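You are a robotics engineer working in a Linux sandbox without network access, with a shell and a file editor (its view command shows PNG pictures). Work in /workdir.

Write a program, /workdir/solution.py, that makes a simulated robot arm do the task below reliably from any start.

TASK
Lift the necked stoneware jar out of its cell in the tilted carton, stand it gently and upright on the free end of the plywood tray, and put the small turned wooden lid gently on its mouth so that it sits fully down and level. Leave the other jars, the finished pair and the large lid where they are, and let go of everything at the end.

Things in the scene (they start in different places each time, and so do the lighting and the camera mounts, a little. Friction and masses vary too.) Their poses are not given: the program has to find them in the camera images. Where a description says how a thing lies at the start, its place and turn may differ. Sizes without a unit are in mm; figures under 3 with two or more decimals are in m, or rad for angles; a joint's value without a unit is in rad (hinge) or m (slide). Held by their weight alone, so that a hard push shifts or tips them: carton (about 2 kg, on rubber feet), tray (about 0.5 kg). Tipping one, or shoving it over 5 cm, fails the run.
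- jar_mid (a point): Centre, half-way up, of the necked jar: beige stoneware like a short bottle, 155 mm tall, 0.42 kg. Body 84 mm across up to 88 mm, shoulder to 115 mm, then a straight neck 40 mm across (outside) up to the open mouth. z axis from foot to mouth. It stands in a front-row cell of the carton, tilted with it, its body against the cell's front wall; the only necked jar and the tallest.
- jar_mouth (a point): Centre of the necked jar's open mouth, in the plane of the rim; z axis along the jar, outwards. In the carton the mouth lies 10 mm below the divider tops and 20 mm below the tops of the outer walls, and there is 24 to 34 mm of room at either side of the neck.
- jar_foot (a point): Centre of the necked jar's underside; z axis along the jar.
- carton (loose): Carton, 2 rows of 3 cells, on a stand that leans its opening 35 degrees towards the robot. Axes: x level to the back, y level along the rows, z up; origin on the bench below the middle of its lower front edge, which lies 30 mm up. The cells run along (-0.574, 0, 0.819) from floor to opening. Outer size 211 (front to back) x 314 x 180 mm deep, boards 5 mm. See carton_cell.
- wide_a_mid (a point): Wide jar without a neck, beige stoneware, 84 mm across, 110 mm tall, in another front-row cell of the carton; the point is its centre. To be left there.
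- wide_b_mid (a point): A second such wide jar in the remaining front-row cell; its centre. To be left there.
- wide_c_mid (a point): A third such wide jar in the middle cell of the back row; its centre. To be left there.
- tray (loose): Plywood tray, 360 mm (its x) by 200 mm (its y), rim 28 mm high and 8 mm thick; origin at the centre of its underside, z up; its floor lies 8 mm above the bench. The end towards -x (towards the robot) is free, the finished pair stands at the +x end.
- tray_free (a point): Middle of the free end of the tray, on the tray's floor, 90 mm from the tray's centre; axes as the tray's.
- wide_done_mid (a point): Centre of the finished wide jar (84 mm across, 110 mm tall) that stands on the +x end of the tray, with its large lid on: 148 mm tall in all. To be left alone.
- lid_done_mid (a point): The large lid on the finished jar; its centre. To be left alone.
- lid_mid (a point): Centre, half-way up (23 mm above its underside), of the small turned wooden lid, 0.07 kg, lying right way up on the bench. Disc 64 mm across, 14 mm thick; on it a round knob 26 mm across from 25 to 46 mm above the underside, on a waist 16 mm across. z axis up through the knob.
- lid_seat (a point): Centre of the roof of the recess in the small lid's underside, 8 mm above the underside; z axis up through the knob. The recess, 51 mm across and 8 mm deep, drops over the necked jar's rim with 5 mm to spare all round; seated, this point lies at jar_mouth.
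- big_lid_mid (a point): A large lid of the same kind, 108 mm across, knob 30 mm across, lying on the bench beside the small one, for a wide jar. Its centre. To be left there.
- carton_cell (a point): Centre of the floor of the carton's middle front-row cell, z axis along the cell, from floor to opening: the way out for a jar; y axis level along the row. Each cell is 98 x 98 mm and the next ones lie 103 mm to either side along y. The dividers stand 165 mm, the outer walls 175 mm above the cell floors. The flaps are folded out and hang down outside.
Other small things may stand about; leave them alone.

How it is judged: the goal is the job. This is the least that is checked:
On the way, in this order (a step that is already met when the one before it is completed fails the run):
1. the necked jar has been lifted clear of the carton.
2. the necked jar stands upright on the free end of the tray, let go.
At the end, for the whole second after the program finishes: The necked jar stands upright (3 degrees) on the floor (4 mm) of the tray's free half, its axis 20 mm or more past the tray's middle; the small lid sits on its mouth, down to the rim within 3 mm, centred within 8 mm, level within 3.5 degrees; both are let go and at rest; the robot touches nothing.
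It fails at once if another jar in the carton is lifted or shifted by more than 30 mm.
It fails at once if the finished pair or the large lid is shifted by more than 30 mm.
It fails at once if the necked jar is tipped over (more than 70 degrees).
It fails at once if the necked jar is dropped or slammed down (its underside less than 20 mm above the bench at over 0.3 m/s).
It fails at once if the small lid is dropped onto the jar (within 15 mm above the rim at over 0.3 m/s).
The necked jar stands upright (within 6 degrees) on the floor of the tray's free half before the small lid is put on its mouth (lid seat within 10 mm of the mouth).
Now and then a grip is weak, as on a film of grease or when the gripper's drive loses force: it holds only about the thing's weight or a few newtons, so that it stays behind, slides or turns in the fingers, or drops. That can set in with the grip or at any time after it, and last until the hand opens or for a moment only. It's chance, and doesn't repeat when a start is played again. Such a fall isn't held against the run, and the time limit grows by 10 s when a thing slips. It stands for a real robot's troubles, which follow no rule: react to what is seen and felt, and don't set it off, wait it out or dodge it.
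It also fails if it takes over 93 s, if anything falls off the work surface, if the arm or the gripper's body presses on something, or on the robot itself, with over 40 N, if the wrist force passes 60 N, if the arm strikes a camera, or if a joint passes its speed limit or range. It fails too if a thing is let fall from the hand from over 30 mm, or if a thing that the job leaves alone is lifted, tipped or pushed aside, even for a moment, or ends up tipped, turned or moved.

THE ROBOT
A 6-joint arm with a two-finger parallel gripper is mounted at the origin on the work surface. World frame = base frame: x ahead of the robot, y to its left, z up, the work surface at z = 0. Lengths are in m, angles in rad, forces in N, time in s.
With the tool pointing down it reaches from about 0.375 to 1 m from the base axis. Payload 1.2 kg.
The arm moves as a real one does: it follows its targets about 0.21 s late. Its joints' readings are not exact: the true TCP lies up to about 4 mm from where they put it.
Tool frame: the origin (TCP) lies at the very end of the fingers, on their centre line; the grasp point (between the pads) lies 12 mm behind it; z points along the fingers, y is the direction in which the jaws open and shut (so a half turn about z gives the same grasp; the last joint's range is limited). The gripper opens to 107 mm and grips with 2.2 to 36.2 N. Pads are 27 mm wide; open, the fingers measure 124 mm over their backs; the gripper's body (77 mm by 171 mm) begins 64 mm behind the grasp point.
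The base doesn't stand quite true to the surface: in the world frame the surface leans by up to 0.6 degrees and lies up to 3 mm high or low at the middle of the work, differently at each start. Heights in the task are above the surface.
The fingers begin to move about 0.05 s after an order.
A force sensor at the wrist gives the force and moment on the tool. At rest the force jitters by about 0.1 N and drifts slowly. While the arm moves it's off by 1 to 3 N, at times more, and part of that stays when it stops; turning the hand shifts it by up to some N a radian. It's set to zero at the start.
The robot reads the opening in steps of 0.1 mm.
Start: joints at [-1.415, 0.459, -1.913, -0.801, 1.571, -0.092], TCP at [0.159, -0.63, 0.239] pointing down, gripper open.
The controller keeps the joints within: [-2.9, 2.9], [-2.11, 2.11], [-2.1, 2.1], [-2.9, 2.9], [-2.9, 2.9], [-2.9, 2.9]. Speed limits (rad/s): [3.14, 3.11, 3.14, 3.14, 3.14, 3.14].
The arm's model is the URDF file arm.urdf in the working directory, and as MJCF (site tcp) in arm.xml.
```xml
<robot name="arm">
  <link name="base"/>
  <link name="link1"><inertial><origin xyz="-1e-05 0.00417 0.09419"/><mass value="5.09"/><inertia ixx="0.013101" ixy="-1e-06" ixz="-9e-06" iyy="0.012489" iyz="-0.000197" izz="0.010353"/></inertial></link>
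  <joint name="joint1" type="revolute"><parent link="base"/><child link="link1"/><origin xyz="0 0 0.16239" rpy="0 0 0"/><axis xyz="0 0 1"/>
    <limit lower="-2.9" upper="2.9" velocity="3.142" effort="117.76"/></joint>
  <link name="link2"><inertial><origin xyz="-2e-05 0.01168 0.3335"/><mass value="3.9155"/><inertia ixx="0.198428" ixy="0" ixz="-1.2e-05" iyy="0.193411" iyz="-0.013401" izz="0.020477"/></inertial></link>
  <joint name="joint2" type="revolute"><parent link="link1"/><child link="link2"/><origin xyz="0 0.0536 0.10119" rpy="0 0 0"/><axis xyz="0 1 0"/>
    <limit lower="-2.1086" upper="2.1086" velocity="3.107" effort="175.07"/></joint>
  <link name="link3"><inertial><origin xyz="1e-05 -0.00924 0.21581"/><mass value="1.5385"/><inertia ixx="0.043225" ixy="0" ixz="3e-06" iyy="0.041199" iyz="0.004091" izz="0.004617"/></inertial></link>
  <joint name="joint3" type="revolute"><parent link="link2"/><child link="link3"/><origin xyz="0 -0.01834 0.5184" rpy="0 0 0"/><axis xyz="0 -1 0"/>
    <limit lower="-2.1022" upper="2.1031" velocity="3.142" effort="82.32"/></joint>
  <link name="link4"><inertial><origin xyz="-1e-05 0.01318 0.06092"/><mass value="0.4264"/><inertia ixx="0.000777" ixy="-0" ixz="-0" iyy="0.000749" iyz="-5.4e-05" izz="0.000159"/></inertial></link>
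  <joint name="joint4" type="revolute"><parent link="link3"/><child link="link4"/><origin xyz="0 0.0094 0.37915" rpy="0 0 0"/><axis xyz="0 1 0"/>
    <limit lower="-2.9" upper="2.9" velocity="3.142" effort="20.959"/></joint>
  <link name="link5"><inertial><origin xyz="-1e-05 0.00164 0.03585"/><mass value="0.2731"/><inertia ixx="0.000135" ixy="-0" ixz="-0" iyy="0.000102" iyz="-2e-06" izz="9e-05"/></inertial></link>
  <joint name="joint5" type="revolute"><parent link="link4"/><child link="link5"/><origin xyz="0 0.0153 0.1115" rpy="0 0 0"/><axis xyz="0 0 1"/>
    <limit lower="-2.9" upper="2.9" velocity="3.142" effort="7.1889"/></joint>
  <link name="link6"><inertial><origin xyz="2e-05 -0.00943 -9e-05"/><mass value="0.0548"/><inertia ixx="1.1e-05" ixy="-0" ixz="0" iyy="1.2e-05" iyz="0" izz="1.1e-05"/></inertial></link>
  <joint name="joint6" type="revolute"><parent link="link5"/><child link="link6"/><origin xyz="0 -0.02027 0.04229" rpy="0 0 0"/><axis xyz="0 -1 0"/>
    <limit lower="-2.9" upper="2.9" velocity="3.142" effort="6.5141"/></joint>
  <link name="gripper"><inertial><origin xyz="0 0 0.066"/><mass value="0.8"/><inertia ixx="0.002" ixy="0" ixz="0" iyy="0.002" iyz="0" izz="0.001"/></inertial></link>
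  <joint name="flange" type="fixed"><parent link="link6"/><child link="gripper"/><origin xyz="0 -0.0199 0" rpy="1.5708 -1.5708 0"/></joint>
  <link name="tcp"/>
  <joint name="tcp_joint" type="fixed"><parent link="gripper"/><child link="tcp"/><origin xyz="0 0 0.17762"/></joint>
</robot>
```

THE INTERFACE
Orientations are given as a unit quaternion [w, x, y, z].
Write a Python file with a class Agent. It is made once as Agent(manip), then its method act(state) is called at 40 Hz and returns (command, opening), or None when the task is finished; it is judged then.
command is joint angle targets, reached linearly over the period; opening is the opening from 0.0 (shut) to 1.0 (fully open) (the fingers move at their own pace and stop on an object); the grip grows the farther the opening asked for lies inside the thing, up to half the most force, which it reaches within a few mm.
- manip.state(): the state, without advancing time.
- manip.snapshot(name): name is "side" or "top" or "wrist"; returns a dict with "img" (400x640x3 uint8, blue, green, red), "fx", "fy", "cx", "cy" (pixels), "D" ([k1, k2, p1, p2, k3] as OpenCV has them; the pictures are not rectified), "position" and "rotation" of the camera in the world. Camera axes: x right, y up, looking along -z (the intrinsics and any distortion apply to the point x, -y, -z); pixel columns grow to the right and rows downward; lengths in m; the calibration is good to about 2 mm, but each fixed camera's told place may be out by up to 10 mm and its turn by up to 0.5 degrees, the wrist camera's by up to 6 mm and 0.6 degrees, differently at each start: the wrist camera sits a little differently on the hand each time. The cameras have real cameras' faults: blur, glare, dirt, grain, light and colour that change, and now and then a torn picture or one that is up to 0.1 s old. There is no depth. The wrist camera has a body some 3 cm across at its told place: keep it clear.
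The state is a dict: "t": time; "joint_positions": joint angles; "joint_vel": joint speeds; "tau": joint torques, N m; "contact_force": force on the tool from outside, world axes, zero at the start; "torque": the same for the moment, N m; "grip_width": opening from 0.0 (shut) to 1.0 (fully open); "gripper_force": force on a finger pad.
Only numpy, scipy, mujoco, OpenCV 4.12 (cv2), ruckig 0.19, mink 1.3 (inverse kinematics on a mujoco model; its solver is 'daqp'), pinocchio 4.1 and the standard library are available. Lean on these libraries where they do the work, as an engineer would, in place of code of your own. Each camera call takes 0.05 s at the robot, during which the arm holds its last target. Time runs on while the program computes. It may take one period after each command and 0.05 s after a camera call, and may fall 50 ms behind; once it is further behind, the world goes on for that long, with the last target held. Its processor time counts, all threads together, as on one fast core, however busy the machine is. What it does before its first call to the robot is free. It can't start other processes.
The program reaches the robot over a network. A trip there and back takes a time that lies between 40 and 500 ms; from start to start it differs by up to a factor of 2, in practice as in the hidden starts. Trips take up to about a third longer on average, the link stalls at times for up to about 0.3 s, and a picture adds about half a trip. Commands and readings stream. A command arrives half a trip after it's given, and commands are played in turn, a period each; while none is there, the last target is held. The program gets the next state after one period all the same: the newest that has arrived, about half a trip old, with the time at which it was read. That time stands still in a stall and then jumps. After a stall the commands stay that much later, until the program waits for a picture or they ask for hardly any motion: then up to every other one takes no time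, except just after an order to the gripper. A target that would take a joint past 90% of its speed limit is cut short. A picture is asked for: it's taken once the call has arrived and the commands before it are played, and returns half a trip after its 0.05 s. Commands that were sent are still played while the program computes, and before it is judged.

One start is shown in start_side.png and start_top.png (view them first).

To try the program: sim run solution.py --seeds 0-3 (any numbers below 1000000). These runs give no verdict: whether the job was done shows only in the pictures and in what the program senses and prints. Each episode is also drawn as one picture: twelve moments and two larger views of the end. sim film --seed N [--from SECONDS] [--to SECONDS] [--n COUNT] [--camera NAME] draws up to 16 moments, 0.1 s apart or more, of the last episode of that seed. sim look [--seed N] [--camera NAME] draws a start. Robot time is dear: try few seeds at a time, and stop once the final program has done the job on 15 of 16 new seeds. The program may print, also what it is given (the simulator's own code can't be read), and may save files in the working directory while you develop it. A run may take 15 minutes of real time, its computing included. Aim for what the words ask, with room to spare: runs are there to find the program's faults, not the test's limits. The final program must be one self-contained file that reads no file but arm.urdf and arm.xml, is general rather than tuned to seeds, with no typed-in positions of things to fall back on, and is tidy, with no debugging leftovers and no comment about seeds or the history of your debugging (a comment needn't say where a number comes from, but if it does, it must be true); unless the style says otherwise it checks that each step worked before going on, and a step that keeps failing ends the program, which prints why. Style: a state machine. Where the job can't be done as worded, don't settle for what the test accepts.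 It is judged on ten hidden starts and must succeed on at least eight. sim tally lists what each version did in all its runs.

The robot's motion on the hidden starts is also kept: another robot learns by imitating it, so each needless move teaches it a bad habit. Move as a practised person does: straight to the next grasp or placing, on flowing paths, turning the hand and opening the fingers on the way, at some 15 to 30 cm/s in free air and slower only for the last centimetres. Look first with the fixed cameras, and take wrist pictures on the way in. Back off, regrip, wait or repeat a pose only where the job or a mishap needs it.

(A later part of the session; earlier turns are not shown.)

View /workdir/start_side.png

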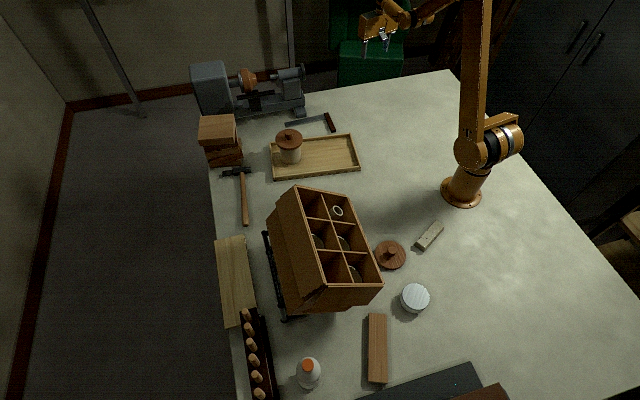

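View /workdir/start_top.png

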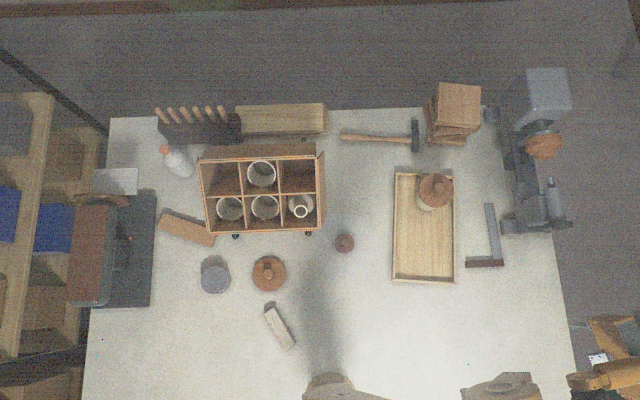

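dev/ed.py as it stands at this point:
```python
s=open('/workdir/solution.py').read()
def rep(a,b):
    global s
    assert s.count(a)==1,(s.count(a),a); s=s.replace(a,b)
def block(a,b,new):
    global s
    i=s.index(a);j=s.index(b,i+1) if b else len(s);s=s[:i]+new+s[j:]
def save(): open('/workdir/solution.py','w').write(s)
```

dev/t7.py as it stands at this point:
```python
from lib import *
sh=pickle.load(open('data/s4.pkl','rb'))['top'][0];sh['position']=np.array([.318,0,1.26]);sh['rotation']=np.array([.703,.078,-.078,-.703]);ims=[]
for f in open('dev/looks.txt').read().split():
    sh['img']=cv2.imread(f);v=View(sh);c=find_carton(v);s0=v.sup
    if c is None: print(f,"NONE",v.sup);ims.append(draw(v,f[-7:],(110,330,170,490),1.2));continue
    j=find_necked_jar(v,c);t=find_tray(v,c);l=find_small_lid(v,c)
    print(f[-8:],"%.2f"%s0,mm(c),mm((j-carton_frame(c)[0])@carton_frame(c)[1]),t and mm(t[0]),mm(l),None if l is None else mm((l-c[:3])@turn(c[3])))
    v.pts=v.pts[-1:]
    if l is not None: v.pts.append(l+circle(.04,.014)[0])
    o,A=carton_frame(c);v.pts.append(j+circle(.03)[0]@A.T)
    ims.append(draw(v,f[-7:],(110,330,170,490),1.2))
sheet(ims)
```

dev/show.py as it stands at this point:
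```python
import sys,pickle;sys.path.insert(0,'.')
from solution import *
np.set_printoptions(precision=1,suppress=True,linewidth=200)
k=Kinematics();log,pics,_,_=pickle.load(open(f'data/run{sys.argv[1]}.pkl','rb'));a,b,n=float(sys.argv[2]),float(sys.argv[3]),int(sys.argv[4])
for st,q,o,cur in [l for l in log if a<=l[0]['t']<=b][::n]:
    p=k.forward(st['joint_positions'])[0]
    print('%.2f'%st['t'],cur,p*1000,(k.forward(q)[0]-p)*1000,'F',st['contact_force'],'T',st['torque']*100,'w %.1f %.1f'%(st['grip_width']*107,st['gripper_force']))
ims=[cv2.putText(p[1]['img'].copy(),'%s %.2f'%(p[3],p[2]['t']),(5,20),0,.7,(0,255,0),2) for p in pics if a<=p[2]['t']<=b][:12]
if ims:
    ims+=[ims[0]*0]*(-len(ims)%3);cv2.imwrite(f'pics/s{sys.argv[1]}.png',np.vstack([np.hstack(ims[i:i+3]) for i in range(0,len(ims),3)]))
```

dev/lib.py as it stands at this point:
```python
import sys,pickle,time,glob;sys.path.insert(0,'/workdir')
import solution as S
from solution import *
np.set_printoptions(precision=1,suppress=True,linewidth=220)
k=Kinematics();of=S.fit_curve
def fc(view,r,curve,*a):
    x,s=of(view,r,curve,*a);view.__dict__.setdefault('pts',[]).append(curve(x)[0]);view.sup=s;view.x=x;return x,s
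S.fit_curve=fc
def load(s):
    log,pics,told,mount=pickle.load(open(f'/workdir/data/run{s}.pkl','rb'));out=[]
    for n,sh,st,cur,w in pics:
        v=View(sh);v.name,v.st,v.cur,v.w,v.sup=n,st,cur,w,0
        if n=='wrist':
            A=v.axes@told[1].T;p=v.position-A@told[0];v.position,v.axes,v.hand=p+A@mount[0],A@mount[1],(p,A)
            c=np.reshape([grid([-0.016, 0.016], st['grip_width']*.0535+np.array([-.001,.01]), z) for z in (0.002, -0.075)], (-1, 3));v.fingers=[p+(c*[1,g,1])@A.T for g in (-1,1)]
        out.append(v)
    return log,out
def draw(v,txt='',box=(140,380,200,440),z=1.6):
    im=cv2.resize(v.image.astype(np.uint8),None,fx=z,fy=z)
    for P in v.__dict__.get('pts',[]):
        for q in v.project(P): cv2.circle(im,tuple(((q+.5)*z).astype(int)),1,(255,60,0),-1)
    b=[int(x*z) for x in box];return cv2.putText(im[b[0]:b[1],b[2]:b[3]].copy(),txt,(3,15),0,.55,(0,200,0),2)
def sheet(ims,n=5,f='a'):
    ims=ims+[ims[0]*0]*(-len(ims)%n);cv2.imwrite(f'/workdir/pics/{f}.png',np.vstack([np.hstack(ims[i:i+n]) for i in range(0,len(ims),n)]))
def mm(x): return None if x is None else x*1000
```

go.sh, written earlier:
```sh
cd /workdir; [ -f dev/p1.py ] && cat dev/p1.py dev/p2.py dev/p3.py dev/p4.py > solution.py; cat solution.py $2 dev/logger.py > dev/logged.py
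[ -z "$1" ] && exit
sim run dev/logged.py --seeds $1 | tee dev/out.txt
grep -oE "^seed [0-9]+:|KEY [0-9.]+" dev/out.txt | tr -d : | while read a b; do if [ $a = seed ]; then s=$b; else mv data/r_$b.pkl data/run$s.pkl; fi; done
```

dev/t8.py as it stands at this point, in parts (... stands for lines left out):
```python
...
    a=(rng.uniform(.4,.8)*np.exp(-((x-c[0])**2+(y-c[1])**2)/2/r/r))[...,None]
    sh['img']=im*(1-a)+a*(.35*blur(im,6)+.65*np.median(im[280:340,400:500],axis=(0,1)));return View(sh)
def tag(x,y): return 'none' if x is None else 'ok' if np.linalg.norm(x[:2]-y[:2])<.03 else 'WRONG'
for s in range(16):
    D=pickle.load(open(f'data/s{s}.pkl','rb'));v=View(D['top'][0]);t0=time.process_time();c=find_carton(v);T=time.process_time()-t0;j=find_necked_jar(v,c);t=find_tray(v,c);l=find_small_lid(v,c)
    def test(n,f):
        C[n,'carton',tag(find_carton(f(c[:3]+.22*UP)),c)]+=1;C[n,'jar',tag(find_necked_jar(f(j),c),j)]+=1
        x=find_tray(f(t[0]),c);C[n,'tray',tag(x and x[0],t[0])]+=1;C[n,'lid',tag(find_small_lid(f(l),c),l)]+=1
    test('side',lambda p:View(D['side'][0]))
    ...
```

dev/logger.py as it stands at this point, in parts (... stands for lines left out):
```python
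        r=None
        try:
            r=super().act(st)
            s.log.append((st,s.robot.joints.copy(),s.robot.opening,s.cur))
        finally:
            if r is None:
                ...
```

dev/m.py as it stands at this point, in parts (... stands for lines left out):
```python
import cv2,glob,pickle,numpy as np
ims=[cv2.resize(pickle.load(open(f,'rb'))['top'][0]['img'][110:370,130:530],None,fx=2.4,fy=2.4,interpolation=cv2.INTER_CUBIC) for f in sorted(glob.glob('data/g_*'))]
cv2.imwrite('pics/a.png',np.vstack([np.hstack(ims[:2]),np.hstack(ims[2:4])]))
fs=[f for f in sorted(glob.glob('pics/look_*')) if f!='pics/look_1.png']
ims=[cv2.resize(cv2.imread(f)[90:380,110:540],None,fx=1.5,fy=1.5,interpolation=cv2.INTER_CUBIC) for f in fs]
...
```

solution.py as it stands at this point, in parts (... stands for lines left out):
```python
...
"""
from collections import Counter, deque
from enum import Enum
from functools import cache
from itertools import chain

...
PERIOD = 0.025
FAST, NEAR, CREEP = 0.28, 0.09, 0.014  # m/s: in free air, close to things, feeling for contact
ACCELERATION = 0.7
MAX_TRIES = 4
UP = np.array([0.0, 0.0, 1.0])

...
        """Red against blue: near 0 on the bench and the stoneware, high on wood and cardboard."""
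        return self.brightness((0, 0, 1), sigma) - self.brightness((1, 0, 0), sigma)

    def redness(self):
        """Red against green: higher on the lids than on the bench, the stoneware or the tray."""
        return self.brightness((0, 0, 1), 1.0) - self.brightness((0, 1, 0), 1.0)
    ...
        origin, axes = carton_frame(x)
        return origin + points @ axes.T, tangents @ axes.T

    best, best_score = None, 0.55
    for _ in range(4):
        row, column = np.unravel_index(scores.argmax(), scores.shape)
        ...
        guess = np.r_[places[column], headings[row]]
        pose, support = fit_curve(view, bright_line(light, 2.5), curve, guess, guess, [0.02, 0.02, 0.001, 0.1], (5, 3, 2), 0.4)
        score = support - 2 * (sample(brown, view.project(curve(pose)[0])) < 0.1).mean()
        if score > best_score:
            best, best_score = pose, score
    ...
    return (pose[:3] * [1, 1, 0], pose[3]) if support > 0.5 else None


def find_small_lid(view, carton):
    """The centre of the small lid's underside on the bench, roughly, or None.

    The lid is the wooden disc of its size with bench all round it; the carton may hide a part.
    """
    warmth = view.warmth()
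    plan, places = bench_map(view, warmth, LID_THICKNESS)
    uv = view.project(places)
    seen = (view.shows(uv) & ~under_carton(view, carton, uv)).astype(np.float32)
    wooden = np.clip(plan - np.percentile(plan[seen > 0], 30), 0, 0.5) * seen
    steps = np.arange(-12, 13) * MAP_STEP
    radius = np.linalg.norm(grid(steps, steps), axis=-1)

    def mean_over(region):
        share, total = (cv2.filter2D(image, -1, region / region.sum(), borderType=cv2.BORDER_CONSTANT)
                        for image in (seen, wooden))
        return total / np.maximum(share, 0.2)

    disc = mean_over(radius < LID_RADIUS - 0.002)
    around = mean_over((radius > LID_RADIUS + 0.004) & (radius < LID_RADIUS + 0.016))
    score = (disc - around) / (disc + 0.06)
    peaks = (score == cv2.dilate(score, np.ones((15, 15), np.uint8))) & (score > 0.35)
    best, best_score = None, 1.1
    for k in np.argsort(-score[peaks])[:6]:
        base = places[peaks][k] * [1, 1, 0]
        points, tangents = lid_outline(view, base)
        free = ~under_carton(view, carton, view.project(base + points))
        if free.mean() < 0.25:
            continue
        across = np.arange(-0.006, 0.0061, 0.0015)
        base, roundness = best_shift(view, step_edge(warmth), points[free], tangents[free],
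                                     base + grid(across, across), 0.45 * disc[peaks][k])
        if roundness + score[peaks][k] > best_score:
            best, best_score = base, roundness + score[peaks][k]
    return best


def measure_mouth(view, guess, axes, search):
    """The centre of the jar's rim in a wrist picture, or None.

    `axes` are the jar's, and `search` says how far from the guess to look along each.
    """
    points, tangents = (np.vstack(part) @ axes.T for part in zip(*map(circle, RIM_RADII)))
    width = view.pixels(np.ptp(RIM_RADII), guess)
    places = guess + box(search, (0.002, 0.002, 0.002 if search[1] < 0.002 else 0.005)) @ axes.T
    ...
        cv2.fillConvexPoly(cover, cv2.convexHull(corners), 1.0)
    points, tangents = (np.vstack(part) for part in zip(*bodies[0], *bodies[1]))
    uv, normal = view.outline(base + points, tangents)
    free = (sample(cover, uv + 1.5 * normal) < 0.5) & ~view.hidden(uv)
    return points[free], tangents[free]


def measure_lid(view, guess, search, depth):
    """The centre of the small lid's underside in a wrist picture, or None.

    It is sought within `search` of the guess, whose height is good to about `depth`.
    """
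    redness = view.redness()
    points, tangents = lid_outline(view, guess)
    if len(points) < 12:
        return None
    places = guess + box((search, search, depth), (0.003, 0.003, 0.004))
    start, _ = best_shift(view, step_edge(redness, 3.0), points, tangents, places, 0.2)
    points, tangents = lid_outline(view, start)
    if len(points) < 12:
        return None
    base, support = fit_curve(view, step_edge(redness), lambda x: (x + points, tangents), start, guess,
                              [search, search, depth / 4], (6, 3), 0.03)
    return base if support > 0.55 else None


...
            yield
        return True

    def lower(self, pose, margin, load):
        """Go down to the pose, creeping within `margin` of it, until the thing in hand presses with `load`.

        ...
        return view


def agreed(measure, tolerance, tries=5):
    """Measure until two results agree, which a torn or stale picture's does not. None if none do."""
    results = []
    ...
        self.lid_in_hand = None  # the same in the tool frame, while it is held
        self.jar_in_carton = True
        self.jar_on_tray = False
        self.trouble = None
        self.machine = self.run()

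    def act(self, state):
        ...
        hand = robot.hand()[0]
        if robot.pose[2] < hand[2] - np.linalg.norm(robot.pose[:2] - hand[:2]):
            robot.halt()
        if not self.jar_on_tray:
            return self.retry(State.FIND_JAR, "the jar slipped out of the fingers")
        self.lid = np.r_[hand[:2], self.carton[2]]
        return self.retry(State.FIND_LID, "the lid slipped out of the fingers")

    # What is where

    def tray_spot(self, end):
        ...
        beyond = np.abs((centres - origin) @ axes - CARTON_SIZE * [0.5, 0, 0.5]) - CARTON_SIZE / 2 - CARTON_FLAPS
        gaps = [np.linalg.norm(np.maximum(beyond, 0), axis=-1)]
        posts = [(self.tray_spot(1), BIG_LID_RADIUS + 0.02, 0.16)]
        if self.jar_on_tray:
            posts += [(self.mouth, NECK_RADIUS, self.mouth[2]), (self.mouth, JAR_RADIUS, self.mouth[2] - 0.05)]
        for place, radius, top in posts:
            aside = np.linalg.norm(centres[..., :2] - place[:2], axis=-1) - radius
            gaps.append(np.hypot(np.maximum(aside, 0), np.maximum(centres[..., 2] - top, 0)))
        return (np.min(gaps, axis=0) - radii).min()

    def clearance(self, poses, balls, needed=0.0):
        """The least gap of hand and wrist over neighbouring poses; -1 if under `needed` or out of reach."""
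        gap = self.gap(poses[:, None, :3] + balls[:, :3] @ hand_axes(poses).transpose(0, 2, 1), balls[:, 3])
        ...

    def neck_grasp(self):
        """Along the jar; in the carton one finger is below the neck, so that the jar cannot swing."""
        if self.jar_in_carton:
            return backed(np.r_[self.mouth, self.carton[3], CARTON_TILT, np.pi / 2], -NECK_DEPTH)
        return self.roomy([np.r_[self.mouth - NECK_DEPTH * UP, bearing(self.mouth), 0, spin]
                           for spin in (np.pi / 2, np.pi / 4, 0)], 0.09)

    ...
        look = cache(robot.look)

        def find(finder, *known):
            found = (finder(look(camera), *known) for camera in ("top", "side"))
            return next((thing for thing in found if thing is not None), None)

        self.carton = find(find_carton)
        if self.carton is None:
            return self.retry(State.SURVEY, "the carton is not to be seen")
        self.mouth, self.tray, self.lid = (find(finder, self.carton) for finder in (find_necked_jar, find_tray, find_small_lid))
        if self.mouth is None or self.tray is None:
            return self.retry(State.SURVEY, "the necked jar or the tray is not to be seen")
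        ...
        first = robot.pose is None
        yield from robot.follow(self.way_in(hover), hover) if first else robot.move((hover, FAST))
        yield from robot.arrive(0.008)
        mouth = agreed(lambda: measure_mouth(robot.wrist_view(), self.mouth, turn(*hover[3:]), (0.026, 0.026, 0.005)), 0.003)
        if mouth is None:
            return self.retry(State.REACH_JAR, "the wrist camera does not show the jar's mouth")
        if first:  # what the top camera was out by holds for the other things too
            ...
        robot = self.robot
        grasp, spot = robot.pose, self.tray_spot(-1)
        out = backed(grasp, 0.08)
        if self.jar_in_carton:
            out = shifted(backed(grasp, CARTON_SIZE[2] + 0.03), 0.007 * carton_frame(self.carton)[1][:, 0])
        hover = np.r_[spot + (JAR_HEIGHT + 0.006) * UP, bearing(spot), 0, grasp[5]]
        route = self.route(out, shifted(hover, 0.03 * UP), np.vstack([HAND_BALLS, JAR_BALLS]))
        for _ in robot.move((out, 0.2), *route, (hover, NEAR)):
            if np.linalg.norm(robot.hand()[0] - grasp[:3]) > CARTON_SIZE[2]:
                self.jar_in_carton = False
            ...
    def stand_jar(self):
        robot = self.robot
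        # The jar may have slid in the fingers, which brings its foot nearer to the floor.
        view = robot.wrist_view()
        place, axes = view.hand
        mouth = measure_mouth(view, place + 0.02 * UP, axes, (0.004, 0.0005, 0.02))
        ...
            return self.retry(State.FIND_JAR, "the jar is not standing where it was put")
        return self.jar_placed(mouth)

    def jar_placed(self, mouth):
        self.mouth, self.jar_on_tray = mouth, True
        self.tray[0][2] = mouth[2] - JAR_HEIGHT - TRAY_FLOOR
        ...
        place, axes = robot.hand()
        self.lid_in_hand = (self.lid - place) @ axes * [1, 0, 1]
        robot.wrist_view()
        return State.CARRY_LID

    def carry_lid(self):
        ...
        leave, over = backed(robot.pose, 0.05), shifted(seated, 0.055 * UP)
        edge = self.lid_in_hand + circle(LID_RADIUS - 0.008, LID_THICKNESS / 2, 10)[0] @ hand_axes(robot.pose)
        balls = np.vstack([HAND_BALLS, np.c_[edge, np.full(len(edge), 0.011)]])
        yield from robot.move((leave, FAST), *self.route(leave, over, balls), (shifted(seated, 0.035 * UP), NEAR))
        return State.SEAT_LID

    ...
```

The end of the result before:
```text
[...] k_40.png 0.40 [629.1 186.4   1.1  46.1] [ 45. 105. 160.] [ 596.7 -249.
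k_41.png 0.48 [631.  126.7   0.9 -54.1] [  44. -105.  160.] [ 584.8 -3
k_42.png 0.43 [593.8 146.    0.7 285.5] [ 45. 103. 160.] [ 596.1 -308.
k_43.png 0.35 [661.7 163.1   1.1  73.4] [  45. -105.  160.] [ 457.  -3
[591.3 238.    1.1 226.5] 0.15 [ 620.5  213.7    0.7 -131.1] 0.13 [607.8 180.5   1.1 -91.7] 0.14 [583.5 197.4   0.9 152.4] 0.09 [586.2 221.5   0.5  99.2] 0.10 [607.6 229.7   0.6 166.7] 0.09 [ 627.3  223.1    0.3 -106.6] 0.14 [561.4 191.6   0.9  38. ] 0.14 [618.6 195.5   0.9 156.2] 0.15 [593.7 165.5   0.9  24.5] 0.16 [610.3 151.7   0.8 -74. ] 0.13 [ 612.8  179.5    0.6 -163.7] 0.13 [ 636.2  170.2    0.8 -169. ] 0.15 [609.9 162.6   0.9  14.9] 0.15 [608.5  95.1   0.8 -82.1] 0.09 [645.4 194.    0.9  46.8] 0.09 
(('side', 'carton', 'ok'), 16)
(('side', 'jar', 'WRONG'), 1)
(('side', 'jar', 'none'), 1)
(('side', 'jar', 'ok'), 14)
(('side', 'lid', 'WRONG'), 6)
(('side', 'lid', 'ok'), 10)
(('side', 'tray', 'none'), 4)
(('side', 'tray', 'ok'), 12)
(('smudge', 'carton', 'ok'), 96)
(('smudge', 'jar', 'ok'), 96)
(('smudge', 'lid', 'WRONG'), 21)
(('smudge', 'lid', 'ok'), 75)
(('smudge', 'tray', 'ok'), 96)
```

```bash
cd /workdir; cat > dev/t9.py <<'E'
exec(open('dev/t8.py').read().split('for s in range')[0])
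L={}
def prof(fr,ev,arg):
    if ev=='return' and fr.f_code.co_name=='find_small_lid': L.update(fr.f_locals)
ok=[]
for s in range(16):
    D=pickle.load(open(f'data/s{s}.pkl','rb'));v=View(D['top'][0]);c=find_carton(v);l=find_small_lid(v,c)
    for i in range(7):
        u=View(D['side'][0]) if i==6 else smudge(D['top'][i%3],v.project(l))
        sys.setprofile(prof);x=find_small_lid(u,c);sys.setprofile(None);C[i==6,tag(x,l)]+=1
        ij=(int(round((l[0]-.15)/.004)),int(round((l[1]+.65)/.004)))
        if tag(x,l)!='ok': print(s,i,mm(x),'%.2f | true: score %.2f disc %.3f around %.3f'%(L['best_score'],L['score'][ij],L['disc'][ij],L['around'][ij]))
        else: ok.append(L['best_score'])
print(np.percentile(ok,[0,5,10,25,50])*100,C)
E
python3 dev/t9.py
```

```text
2 4 [752.  13.   0.] 1.61 | true: score 0.55 disc 0.115 around 0.018
2 6 [552. 312.   0.] 1.68 | true: score -0.00 disc -0.000 around 0.000
3 3 [390. 361.   0.] 1.38 | true: score 0.48 disc 0.104 around 0.025
3 4 [721.5  54.    0. ] 1.59 | true: score 0.49 disc 0.109 around 0.026
3 5 [712.  54.   0.] 1.59 | true: score 0.51 disc 0.112 around 0.025
3 6 [485.  316.5   0. ] 1.78 | true: score 0.00 disc -0.000 around -0.000
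4 0 [502.  464.5   0. ] 1.60 | true: score 0.54 disc 0.138 around 0.031
4 2 [502.  464.5   0. ] 1.60 | true: score 0.56 disc 0.146 around 0.031
4 4 [502.  464.5   0. ] 1.60 | true: score 0.57 disc 0.153 around 0.031
4 6 [735.5 470.5   0. ] 1.33 | true: score -0.69 disc 0.000 around 0.041
6 2 [584.  80.   0.] 1.58 | true: score 0.50 disc 0.101 around 0.021
6 5 [584.  80.   0.] 1.56 | true: score 0.53 disc 0.111 around 0.021
7 1 [450.  363.5   0. ] 1.45 | true: score 0.53 disc 0.124 around 0.027
7 2 [450.  363.5   0. ] 1.45 | true: score 0.47 disc 0.088 around 0.018
7 4 [450.  363.5   0. ] 1.44 | true: score 0.53 disc 0.122 around 0.026
7 6 [ 472.5 -452.     0. ] 1.30 | true: score -0.50 disc 0.000 around 0.030
9 0 [758.   8.   0.] 1.61 | true: score 0.55 disc 0.138 around 0.028
9 1 [764.    7.5   0. ] 1.61 | true: score 0.61 disc 0.159 around 0.025
9 6 [493.5 284.    0. ] 1.78 | true: score -0.00 disc -0.000 around 0.000
10 6 [537.5 283.    0. ] 1.75 | true: score -0.03 disc 0.027 around 0.030
11 0 [584.   34.5   0. ] 1.49 | true: score 0.43 disc 0.047 around 0.001
11 1 [582.5  34.5   0. ] 1.49 | true: score 0.38 disc 0.040 around 0.002
11 2 [581.   34.5   0. ] 1.48 | true: score 0.33 disc 0.034 around 0.003
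11 3 [582.5  34.5   0. ] 1.42 | true: score 0.41 disc 0.044 around 0.001
11 4 [582.5  34.5   0. ] 1.47 | true: score 0.29 disc 0.030 around 0.004
11 5 [581.   34.5   0. ] 1.45 | true: score 0.33 disc 0.034 around 0.003
[148.7 156.5 158.4 164.  169.3] Counter({(False, 'ok'): 76, (False, 'WRONG'): 20, (True, 'ok'): 10, (True, 'WRONG'): 6})
```

```bash
cd /workdir; cat > dev/e6.py <<'E'
from ed import *
block("def find_small_lid(","def measure_mouth",'''def find_small_lid(view, carton):
    """The centre of the small lid's underside on the bench, from the top camera, or None.

    It is the wooden disc of its size with bench all round it, beside the large lid.
    The carton may hide a part of it.
    """
    warmth = view.warmth()
    plan, places = bench_map(view, warmth, LID_THICKNESS)
    uv = view.project(places)
    seen = (view.shows(uv) & ~under_carton(view, carton, uv)).astype(np.float32)
    wooden = np.clip(plan - np.percentile(plan[seen > 0], 30), 0, 0.5) * seen
    distance = np.linalg.norm(box((0.072, 0.072, 0), [MAP_STEP] * 3)[0], axis=-1)

    def mean_over(region):
        share, total = (cv2.filter2D(image, -1, region / region.sum(), borderType=cv2.BORDER_CONSTANT)
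                        for image in (seen, wooden))
        return total / np.maximum(share, 0.2)

    def discs(radius):
        inside = mean_over(distance < radius - 0.002)
        contrast = inside - mean_over((distance > radius + 0.004) & (distance < radius + 0.016))
        return contrast, contrast / (inside + 0.05)

    big_lid = places.reshape(-1, 3)[(discs(BIG_LID_RADIUS)[1] * cv2.blur(seen, (25, 25))).argmax()]
    contrast, likeness = discs(LID_RADIUS)
    peaks = (likeness == cv2.dilate(likeness, np.ones((15, 15), np.uint8))) & (likeness > 0.3)
    peaks &= np.linalg.norm(places - big_lid, axis=-1) < 0.4
    best, best_score = None, 1.1
    for k in np.argsort(-likeness[peaks])[:8]:
        base = places[peaks][k] * [1, 1, 0]
        points, tangents = lid_outline(view, base)
        free = ~under_carton(view, carton, view.project(base + points))
        if free.mean() < 0.25:
            continue
        base, roundness = best_shift(view, step_edge(warmth), points[free], tangents[free],
                                     base + box((0.006, 0.006, 0), [0.0015] * 3), 0.45 * contrast[peaks][k])
        score = roundness + likeness[peaks][k] - 0.6 * (1 - free.mean())
        if score > best_score:
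            best, best_score = base, score
    return best


''')
rep("def measure_lid(view, guess, search, depth):","def measure_lid(view, guess, search, depth, least_support=0.55):")
rep("    redness = view.redness()\n","")
rep("step_edge(redness, 3.0)","step_edge(view.redness, 3.0)");rep("step_edge(redness)","step_edge(view.redness)")
rep("    def redness(","    @cached_property\n    def redness(");rep("import cache","import cache, cached_property")
rep("return base if support > 0.55 else","return base if support > least_support else")
rep("& ~view.hidden(uv)\n","& ~view.hidden(uv) & view.shows(uv)\n")
import ed
ed.s=ed.s.replace("len(points) < 12","len(points) < 20")
rep("self.mouth, self.tray, self.lid = (find(finder, self.carton) for finder in (find_necked_jar, find_tray, find_small_lid))",
 'self.mouth, self.tray = find(find_necked_jar, self.carton), find(find_tray, self.carton)\n        self.lid = find_small_lid(look("top"), self.carton)  # if hidden, the wrist camera looks for it later')
rep("    def lower(",'''    def carry(self, waypoints, turn_back):
        """Carry the thing off. If the grip weakens in the first `turn_back`, put it back and return False."""
        grasp = self.pose
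        for _ in self.move(*waypoints):
            if self.grip_is_weak() and np.linalg.norm(self.pose[:3] - grasp[:3]) < turn_back:
                yield from self.reach_in((backed(grasp, 0.001), NEAR))
                return False
            yield
        return True

    def lower(''')
block("        for _ in robot.move((out, 0.2)","    def jar_placed",'''        if not (yield from robot.carry([(out, 0.2), *route, (hover, NEAR)], 0.15 if self.jar_in_carton else 0.04)):
            yield from robot.release(NECK_OPENING)
            return self.retry(State.REACH_JAR, "the grip was too weak to carry the jar")
        self.jar_in_carton = False
        return State.STAND_JAR

    def stand_jar(self):
        robot = self.robot
        rim = np.r_[robot.pose[:2], self.tray_spot(-1)[2] + JAR_HEIGHT]

        def grip_depth():
            """How far the mouth is above the TCP: less than at first if the jar has slid."""
            view = robot.wrist_view()
            place, axes = view.hand
            mouth = measure_mouth(view, place + 0.02 * UP, axes, (0.004, 0.0005, 0.02))
            return None if mouth is None else mouth[2] - place[2]

        depth = grip_depth() or grip_depth()
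        depth, margin = (0.025, 0.016) if depth is None else (depth, 0.007)
        above = yield from robot.lower(np.r_[rim - depth * UP, robot.pose[3:]], margin, 2.5)
        if above is None or above > margin + 0.006:
            yield from robot.arrive(0.001)
            if robot.hand()[0][2] + (grip_depth() or depth) > rim[2] + 0.008:
                return self.retry(State.STAND_JAR, "the jar's foot has not come down on the tray")
        yield from robot.release(NECK_OPENING + 0.012)
        mouth = agreed(lambda: measure_mouth(robot.wrist_view(), rim, np.eye(3), (0.008, 0.008, 0.01)), 0.0015)
        if mouth is None or not self.stands_on_free_end(mouth):
            return self.retry(State.FIND_JAR, "the jar is not standing where it was put")
        return self.jar_placed(mouth)

''')
rep('''        if self.jar_in_carton:
            return State.REACH_JAR
        robot.opening''','''        robot.opening''')
block("        if not self.jar_on_tray:\n            return self.retry(State.FIND_JAR","    # What is where",'''        if self.jar_on_tray:
            self.lid = np.r_[hand[:2], self.ground(hand)]
            return self.retry(State.FIND_LID, "the lid slipped out of the fingers")
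        off_cell = np.linalg.norm(((hand - self.mouth) @ carton_frame(self.carton)[1])[:2])
        self.jar_in_carton = self.jar_in_carton and off_cell < 0.025
        return self.retry(State.REACH_JAR if self.jar_in_carton else State.FIND_JAR, "the jar slipped out of the fingers")

''')
rep("        robot.wrist_view()\n        return State.CARRY_LID","        return State.CARRY_LID")
block("        yield from robot.move((leave, FAST), *self.route(leave, over",None,'''        waypoints = [(leave, FAST), *self.route(leave, over, balls), (shifted(seated, 0.035 * UP), NEAR)]
        if not (yield from robot.carry(waypoints, 0.035)):
            yield from robot.release(KNOB_OPENING)
            return self.retry(State.REACH_LID, "the grip was too weak to carry the lid")
        return State.SEAT_LID

    def seat_lid(self):
        robot = self.robot
        view = robot.wrist_view()
        place, axes = view.hand
        expected, margin = place + axes @ self.lid_in_hand, 0.006
        lid = measure_lid(view, expected - 0.008 * UP, 0.0002, 0.016)
        if lid is None:
            margin = 0.02
        elif lid[2] < expected[2] - 0.004:  # it has slid down in the fingers
            self.lid_in_hand, margin = (lid - place) @ axes, 0.01
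        above = yield from robot.lower(self.lid_on_mouth(robot.pose[3:]), margin, 1.5)
        self.felt_seat = above is not None and above < 0.004
        yield from robot.release(KNOB_OPENING)
        return State.CHECK

    def find_lid(self):
        robot = self.robot
        robot.opening = KNOB_OPENING
        if self.lid is None:  # look over the bench in front of the carton and under its overhang
            origin, axes = carton_frame(self.carton)
            ahead = origin + 1.6 * CARTON_SIZE[2] * axes[:, 2]
            outlook = np.r_[ahead[:2] + 0.25 * (self.mouth - ahead)[:2], self.mouth[2] + 0.06]
            yield from self.approach(self.roomy([np.r_[outlook, bearing(outlook), tilt, 0] for tilt in (0.4, 0.2, 0)], 0))
        yield from robot.arrive(0.002)
        view = robot.wrist_view()
        if self.lid_on_jar(view) is not None:
            return State.CHECK
        tiles = sorted(box((0.28, 0.28, 0), [0.07] * 3).reshape(-1, 3), key=np.linalg.norm)
        guesses = (np.r_[place[:2], self.ground(place)] for place in robot.pose[:3] + tiles)
        self.lid = first_found(measure_lid(view, guess, 0.036, 0.002, 0.75) for guess in guesses)
        if self.lid is None:
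            return self.retry(State.FIND_LID, "the lid is not lying right way up anywhere below the hand")
        return State.REACH_LID

    def lid_on_jar(self, view):
        return measure_lid(view, self.mouth - LID_RECESS * UP, 0.024, 0.001)

    def check(self):
        robot = self.robot
        self.lid = self.mouth - LID_RECESS * UP
        yield from robot.move((backed(self.knob_grasp(robot.pose[3:]), 0.06), FAST))
        yield from robot.arrive(0.008)
        self.lid = agreed(lambda: self.lid_on_jar(robot.wrist_view()), 0.0015)
        felt_seat, self.felt_seat = self.felt_seat, False
        if self.lid is None:
            self.lid = self.tray_spot(-1)
            return self.retry(State.FIND_LID, "the lid is not on the jar")
        if np.linalg.norm((self.lid - self.mouth)[:2]) > (0.007 if felt_seat else 0.004):
            self.lid[2] += LID_RECESS / 2
            return self.retry(State.REACH_LID, "the lid does not sit down on the rim")
        return State.DONE
''')
rep('''            found = (finder(look(camera), *known) for camera in ("top", "side"))
            return next((thing for thing in found if thing is not None), None)
''','''            return first_found(finder(look(camera), *known) for camera in ("top", "side"))
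''')
rep("def agreed(",'''def first_found(results):
    return next((result for result in results if result is not None), None)


def agreed(''')
rep("        self.trouble = None\n","        self.felt_seat = False  # whether the lid last touched down at the height of its seat\n        self.trouble = None\n")
rep("MAX_TRIES = 4","MAX_TRIES = 5")
save()
E
python3 dev/e6.py; sed -i "s/L\['score'\]\[ij\],L\['disc'\]\[ij\],L\['around'\]\[ij\]/L['likeness'][ij],L['contrast'][ij],np.linalg.norm(L['big_lid']-l)/" dev/t9.py; python3 dev/t9.py; python3 dev/t7.py | grep -c None; OMP_NUM_THREADS=1 python3 dev/t6.py 400
cat >> dev/logger.py <<'E'
_l=Robot.lower
def _lower(s,p,m,l):
    r=yield from _l(s,p,m,l);print('touch %s margin %.0f tilt %.0f'%(r and round(r*1000,1),m*1000,np.degrees(p[4])));return r
Robot.lower=_lower
_c=_A.check
def _check(s):
    r=yield from _c(s);print('lid off',np.round((s.lid-s.mouth+.008*UP)@turn(s.robot.pose[3])*1000,1));return r
_A.check=_check
E
bash dev/go.sh 6,9,11,1
```

```text
0 6 [ 442.5 -460.     0. ] 1.21 | true: score 0.61 disc 0.316 around 0.476
2 6 [531.5 486.    0. ] 1.36 | true: score -0.00 disc -0.000 around 0.212
3 6 [485.  316.5   0. ] 1.43 | true: score 0.00 disc 0.000 around 0.235
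4 6 [396. 174.   0.] 1.34 | true: score -0.82 disc -0.041 around 0.180
7 3 [507.  488.5   0. ] 1.44 | true: score 0.66 disc 0.142 around 0.480
7 6 [ 472.5 -452.     0. ] 1.38 | true: score -0.60 disc -0.030 around 0.567
9 6 [492. 284.   0.] 1.43 | true: score -0.00 disc -0.000 around 0.183
10 6 [555. 487.   0.] 1.43 | true: score -0.20 disc -0.015 around 0.172
13 6 [511.5 376.    0. ] 1.38 | true: score 0.27 disc 0.147 around 0.155
[128.9 143.7 151.7 159.7 168.6] Counter({(False, 'ok'): 95, (True, 'WRONG'): 8, (True, 'ok'): 8, (False, 'WRONG'): 1})
0
seed6 [np.float64(-0.037160458783451936), np.float64(-0.02077741789767372), np.float64(-0.00439437697360022)]
seed6 [np.float64(-0.0170953463452473), np.float64(0.00022014876718325083), np.float64(0.017535826049612444)]
jar there is no free way [ 584.2  139.1    0.  -161. ] [ 594.3 -215.5  -12.8] [421.7 238.1] [-176.3   71.7    0. ] [0. 0. 0.]
angles there is no free way [572.  211.8   0.  123.8] [ 597.6 -312.6 -152.8] [508.7 146.7] [-70.8 -56.8   0. ] [0. 0. 0.]
2 fold gap, ms x4, tilt, ticks x3, gaps x2, q4 x3
[[ 31.3   5.5   5.    5.    6.8   0.  120.   71.   87.    8.4   6.7 234.3 232.4 175. ]
 [ 36.    8.9   8.7   6.3   8.2   0.  128.   78.   91.   23.8   7.  242.  240.2 203.4]
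 [ 36.   16.6  26.2  11.7  15.   16.  145.   91.  101.5  27.7   7.  250.7 249.4 229.5]
 [ 36.2  26.4  54.5  17.   21.6  28.  165.  111.  122.   30.5   7.1 261.2 259.5 257.6]
 [ 36.3  51.2 115.1 119.6  76.   40.  179.  125.  134.   33.3   7.1 268.1 266.7 274.8]]
seed 6: ran (26.63 s, 0.17 s of it while the program computed)
  peaks (forces smoothed over 0.04 s; joint_speed as a share of its limit): {'wrist_N': 9.49, 'joint_speed': 0.36}
  printed:
    touch -0.7 margin 7 tilt 0
    touch -1.4 margin 6 tilt 16
    lid off [-0.8 -0.1 -0.2]
    Done: the jar stands on the tray with its lid on.
    KEY 0.34294 survey 0.0 reach_jar 0.5 grasp_jar 5.8 carry_jar 7.6 stand_jar 12.1 reach_lid 14.2 grasp_lid 17.7 carry_lid 19.1 seat_lid 22.4 check 24.2
seed 9: ran (27.72 s, 0.16 s of it while the program computed)
  peaks (forces smoothed over 0.04 s; joint_speed as a share of its limit): {'wrist_N': 12.28, 'joint_speed': 0.45}
  printed:
    touch 3.0 margin 7 tilt 0
    17.9 s: the grip was too weak to carry the lid; next: reaching for the lid.
    touch -0.6 margin 6 tilt 36
    lid off [ 0.5 -0.3 -0.3]
    Done: the jar stands on the tray with its lid on.
    KEY 0.32004 survey 0.0 reach_jar 0.6 grasp_jar 5.2 carry_jar 7.0 stand_jar 10.4 reach_lid 12.5 grasp_lid 15.4 carry_lid 16.8 reach_lid 17.9 grasp_lid 19.1 carry_lid 20.5 seat_lid 23.4 check 25.2
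seed 11: ran (23.4 s, 0.13 s of it while the program computed)
  peaks (forces smoothed over 0.04 s; joint_speed as a share of its limit): {'wrist_N': 9.7, 'joint_speed': 0.41}
  printed:
    touch -0.9 margin 7 tilt 0
    touch 1.1 margin 6 tilt 16
    lid off [1.4 0.5 0. ]
    Done: the jar stands on the tray with its lid on.
    KEY 0.29844 survey 0.0 reach_jar 0.5 grasp_jar 5.0 carry_jar 6.8 stand_jar 10.1 reach_lid 12.3 grasp_lid 15.1 carry_lid 16.6 seat_lid 19.3 check 21.0
seed 1: ran (26.18 s, 0.17 s of it while the program computed)
  peaks (forces smoothed over 0.04 s; joint_speed as a share of its limit): {'wrist_N': 8.6, 'joint_speed': 0.35}
  printed:
    touch -1.2 margin 7 tilt 0
    touch -0.4 margin 6 tilt 16
    lid off [ 0.3 -0.  -0.1]
    Done: the jar stands on the tray with its lid on.
    KEY 0.30700 survey 0.0 reach_jar 0.6 grasp_jar 6.0 carry_jar 7.8 stand_jar 12.1 reach_lid 14.3 grasp_lid 17.5 carry_lid 18.9 seat_lid 22.0 check 23.8
seed 1 drawn, picture: /workdir/pics/film_31_1.png
seed 6 drawn, picture: /workdir/pics/film_31_6.png
seed 9 drawn, picture: /workdir/pics/film_31_9.png
seed 11 drawn, picture: /workdir/pics/film_31_11.png
4 run
```

View /workdir/pics/film_31_9.png

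```bash
cd /workdir; python3 dev/show.py 9 16.4 19 4; cat > dev/plot.py <<'E'
from lib import *
rows=[]
for s in sys.argv[1:]:
    log,V=load(s);t=np.array([l[0]['t'] for l in log]);u=np.r_[True,np.diff(t)>0];t=t[u];L=[l for l,x in zip(log,u) if x]
    P=np.array([k.forward(l[0]['joint_positions'])[0] for l in L]);v=np.r_[0,np.linalg.norm(np.diff(P,axis=0),axis=1)/np.diff(t)]
    F=np.array([l[0]['contact_force'] for l in L]);G=np.array([l[0]['gripper_force'] for l in L]);im=np.full((220,1800,3),255,np.uint8)
    for y,c in ((v*500,(0,0,0)),(F[:,2]*6+60,(0,0,255)),(np.linalg.norm(F[:,:2],axis=1)*6,(0,160,255)),(G*10,(255,0,0))): cv2.polylines(im,[np.c_[t*55,210-y].astype(np.int32)],False,c)
    rows.append(cv2.putText(im,s,(3,20),0,.7,(0,0,0)))
cv2.imwrite('pics/a.png',np.vstack(rows))
E
python3 dev/plot.py 1 6 9 11
```

View /workdir/pics/a.png

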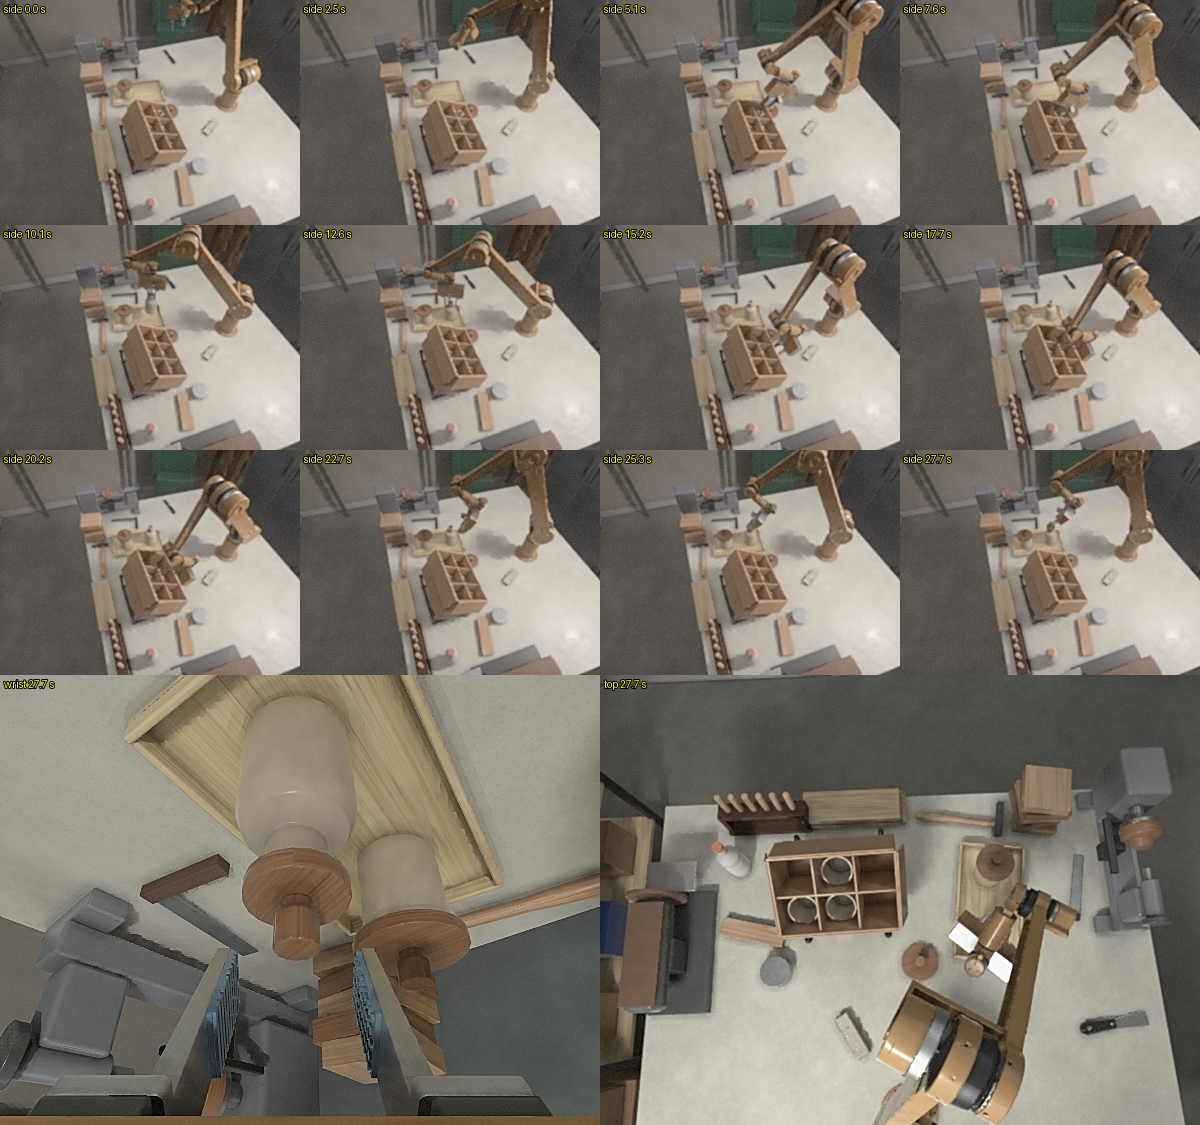

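```text
16.42 grasp_lid [487.2 112.2  25.5] [ 3.6 -0.  -4.1] F [-2.6 -0.7 -0.6] T [ 4.4 37.1 -4.7] w 50.0 0.0
16.52 grasp_lid [489.1 112.1  22.6] [ 1.7  0.1 -1.2] F [-2.7 -1.3 -0.6] T [ 3.4 36.9 -4.3] w 50.0 0.0
16.62 grasp_lid [490.1 112.2  21.9] [ 0.7  0.  -0.6] F [-2.8 -1.1 -0.8] T [ 5.2 36.3 -4.5] w 50.0 0.0
16.72 grasp_lid [490.7 112.3  21.9] [ 0.1 -0.  -0.6] F [-2.9 -1.2 -0.7] T [ 5.5 37.6 -5. ] w 37.0 0.0
16.82 grasp_lid [490.8 112.3  21.9] [-0.  -0.1 -0.5] F [-3.5 -1.3  1.5] T [ 7.9 22.1 -4.8] w 25.5 18.1
16.92 carry_lid [490.8 112.3  21.9] [-0.4 -0.1  0.1] F [-4.  -1.7  3. ] T [ 7.2 12.7 -4.7] w 25.5 18.1
17.02 carry_lid [491.  112.3  21.7] [-3.4  0.   4.2] F [-3.1 -1.3 -0.3] T [ 7.8 31.3 -5. ] w 25.9 5.8
17.12 carry_lid [490.9 112.3  21.5] [-7.9  0.2 10.6] F [-3.1 -1.  -0.8] T [ 6.8 34.8 -5.3] w 25.9 5.2
17.22 carry_lid [489.9 112.1  22.2] [-5.5  0.3  8.1] F [-2.5 -1.2 -1.5] T [ 6.6 36.8 -3.3] w 25.7 5.1
17.32 carry_lid [486.3 111.9  26.4] [ 1.   0.4 -0.2] F [-3.  -2.  -1.7] T [ 6.4 44.  -5.6] w 25.8 5.2
17.42 carry_lid [485.2 112.2  30.1] [ 4.5  0.1 -7.3] F [-2.6 -1.8 -0.6] T [ 3.7 40.  -4.2] w 25.8 5.2
17.52 carry_lid [485.6 112.3  29.6] [ 4.6 -0.1 -7.5] F [-3.1 -1.6 -0.1] T [ 3.5 33.7 -6.3] w 25.8 5.1
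17.62 carry_lid [487.5 112.5  26.5] [ 2.7 -0.3 -4.4] F [-2.9 -1.3 -0.4] T [ 5.  33.7 -5.5] w 25.8 5.2
17.72 carry_lid [488.8 112.5  23.5] [ 1.4 -0.3 -1.3] F [-3.  -1.1 -0.3] T [ 9.1 34.8 -2.5] w 25.7 5.1
17.82 carry_lid [489.4 112.4  22.3] [ 0.8 -0.2 -0.1] F [-3.2 -1.  -0.4] T [ 6.1 34.4 -3.8] w 25.7 5.1
17.92 carry_lid [489.9 112.3  22.3] [ 0.3 -0.1 -0.1] F [-3.1 -1.3 -0.6] T [ 2.8 35.5 -4.7] w 38.8 0.0
18.02 reach_lid [490.1 112.3  22.3] [-0.3 -0.   0.5] F [-2.8 -1.1 -0.8] T [ 5.2 36.5 -5.3] w 48.6 0.0
18.12 reach_lid [490.2 112.3  22.3] [-3.2  0.1  4.4] F [-2.9 -1.4 -0.5] T [ 4.7 35.8 -4.4] w 49.8 0.0
18.22 reach_lid [490.2 112.2  22.3] [-9.6  0.3 13.5] F [-2.7 -1.1 -0.6] T [ 4.1 36.6 -5.1] w 50.0 0.0
18.32 reach_lid [489.3 112.1  23.2] [-17.    0.7  24.3] F [-2.7 -1.1 -0.8] T [ 5.7 36.  -4.4] w 50.0 0.0
18.42 reach_lid [485.2 111.9  27.9] [-20.5   1.2  30.4] F [-2.3 -2.  -1.1] T [ 5.1 37.1 -4.4] w 50.0 0.0
18.52 reach_lid [479.1 112.2  37.2] [-19.2   1.   27.9] F [-2.8 -1.5 -0.9] T [ 5.2 36.1 -4.8] w 50.0 0.0
18.62 reach_lid [472.1 112.7  48.5] [-13.5   0.5  18.4] F [-2.9 -1.2 -0.7] T [ 3.9 36.9 -4.6] w 50.0 0.0
18.72 reach_lid [466.  113.2  58.4] [-7.5  0.1  8.6] F [-3.  -1.3 -0.3] T [ 4.3 35.8 -5. ] w 50.0 0.0
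```

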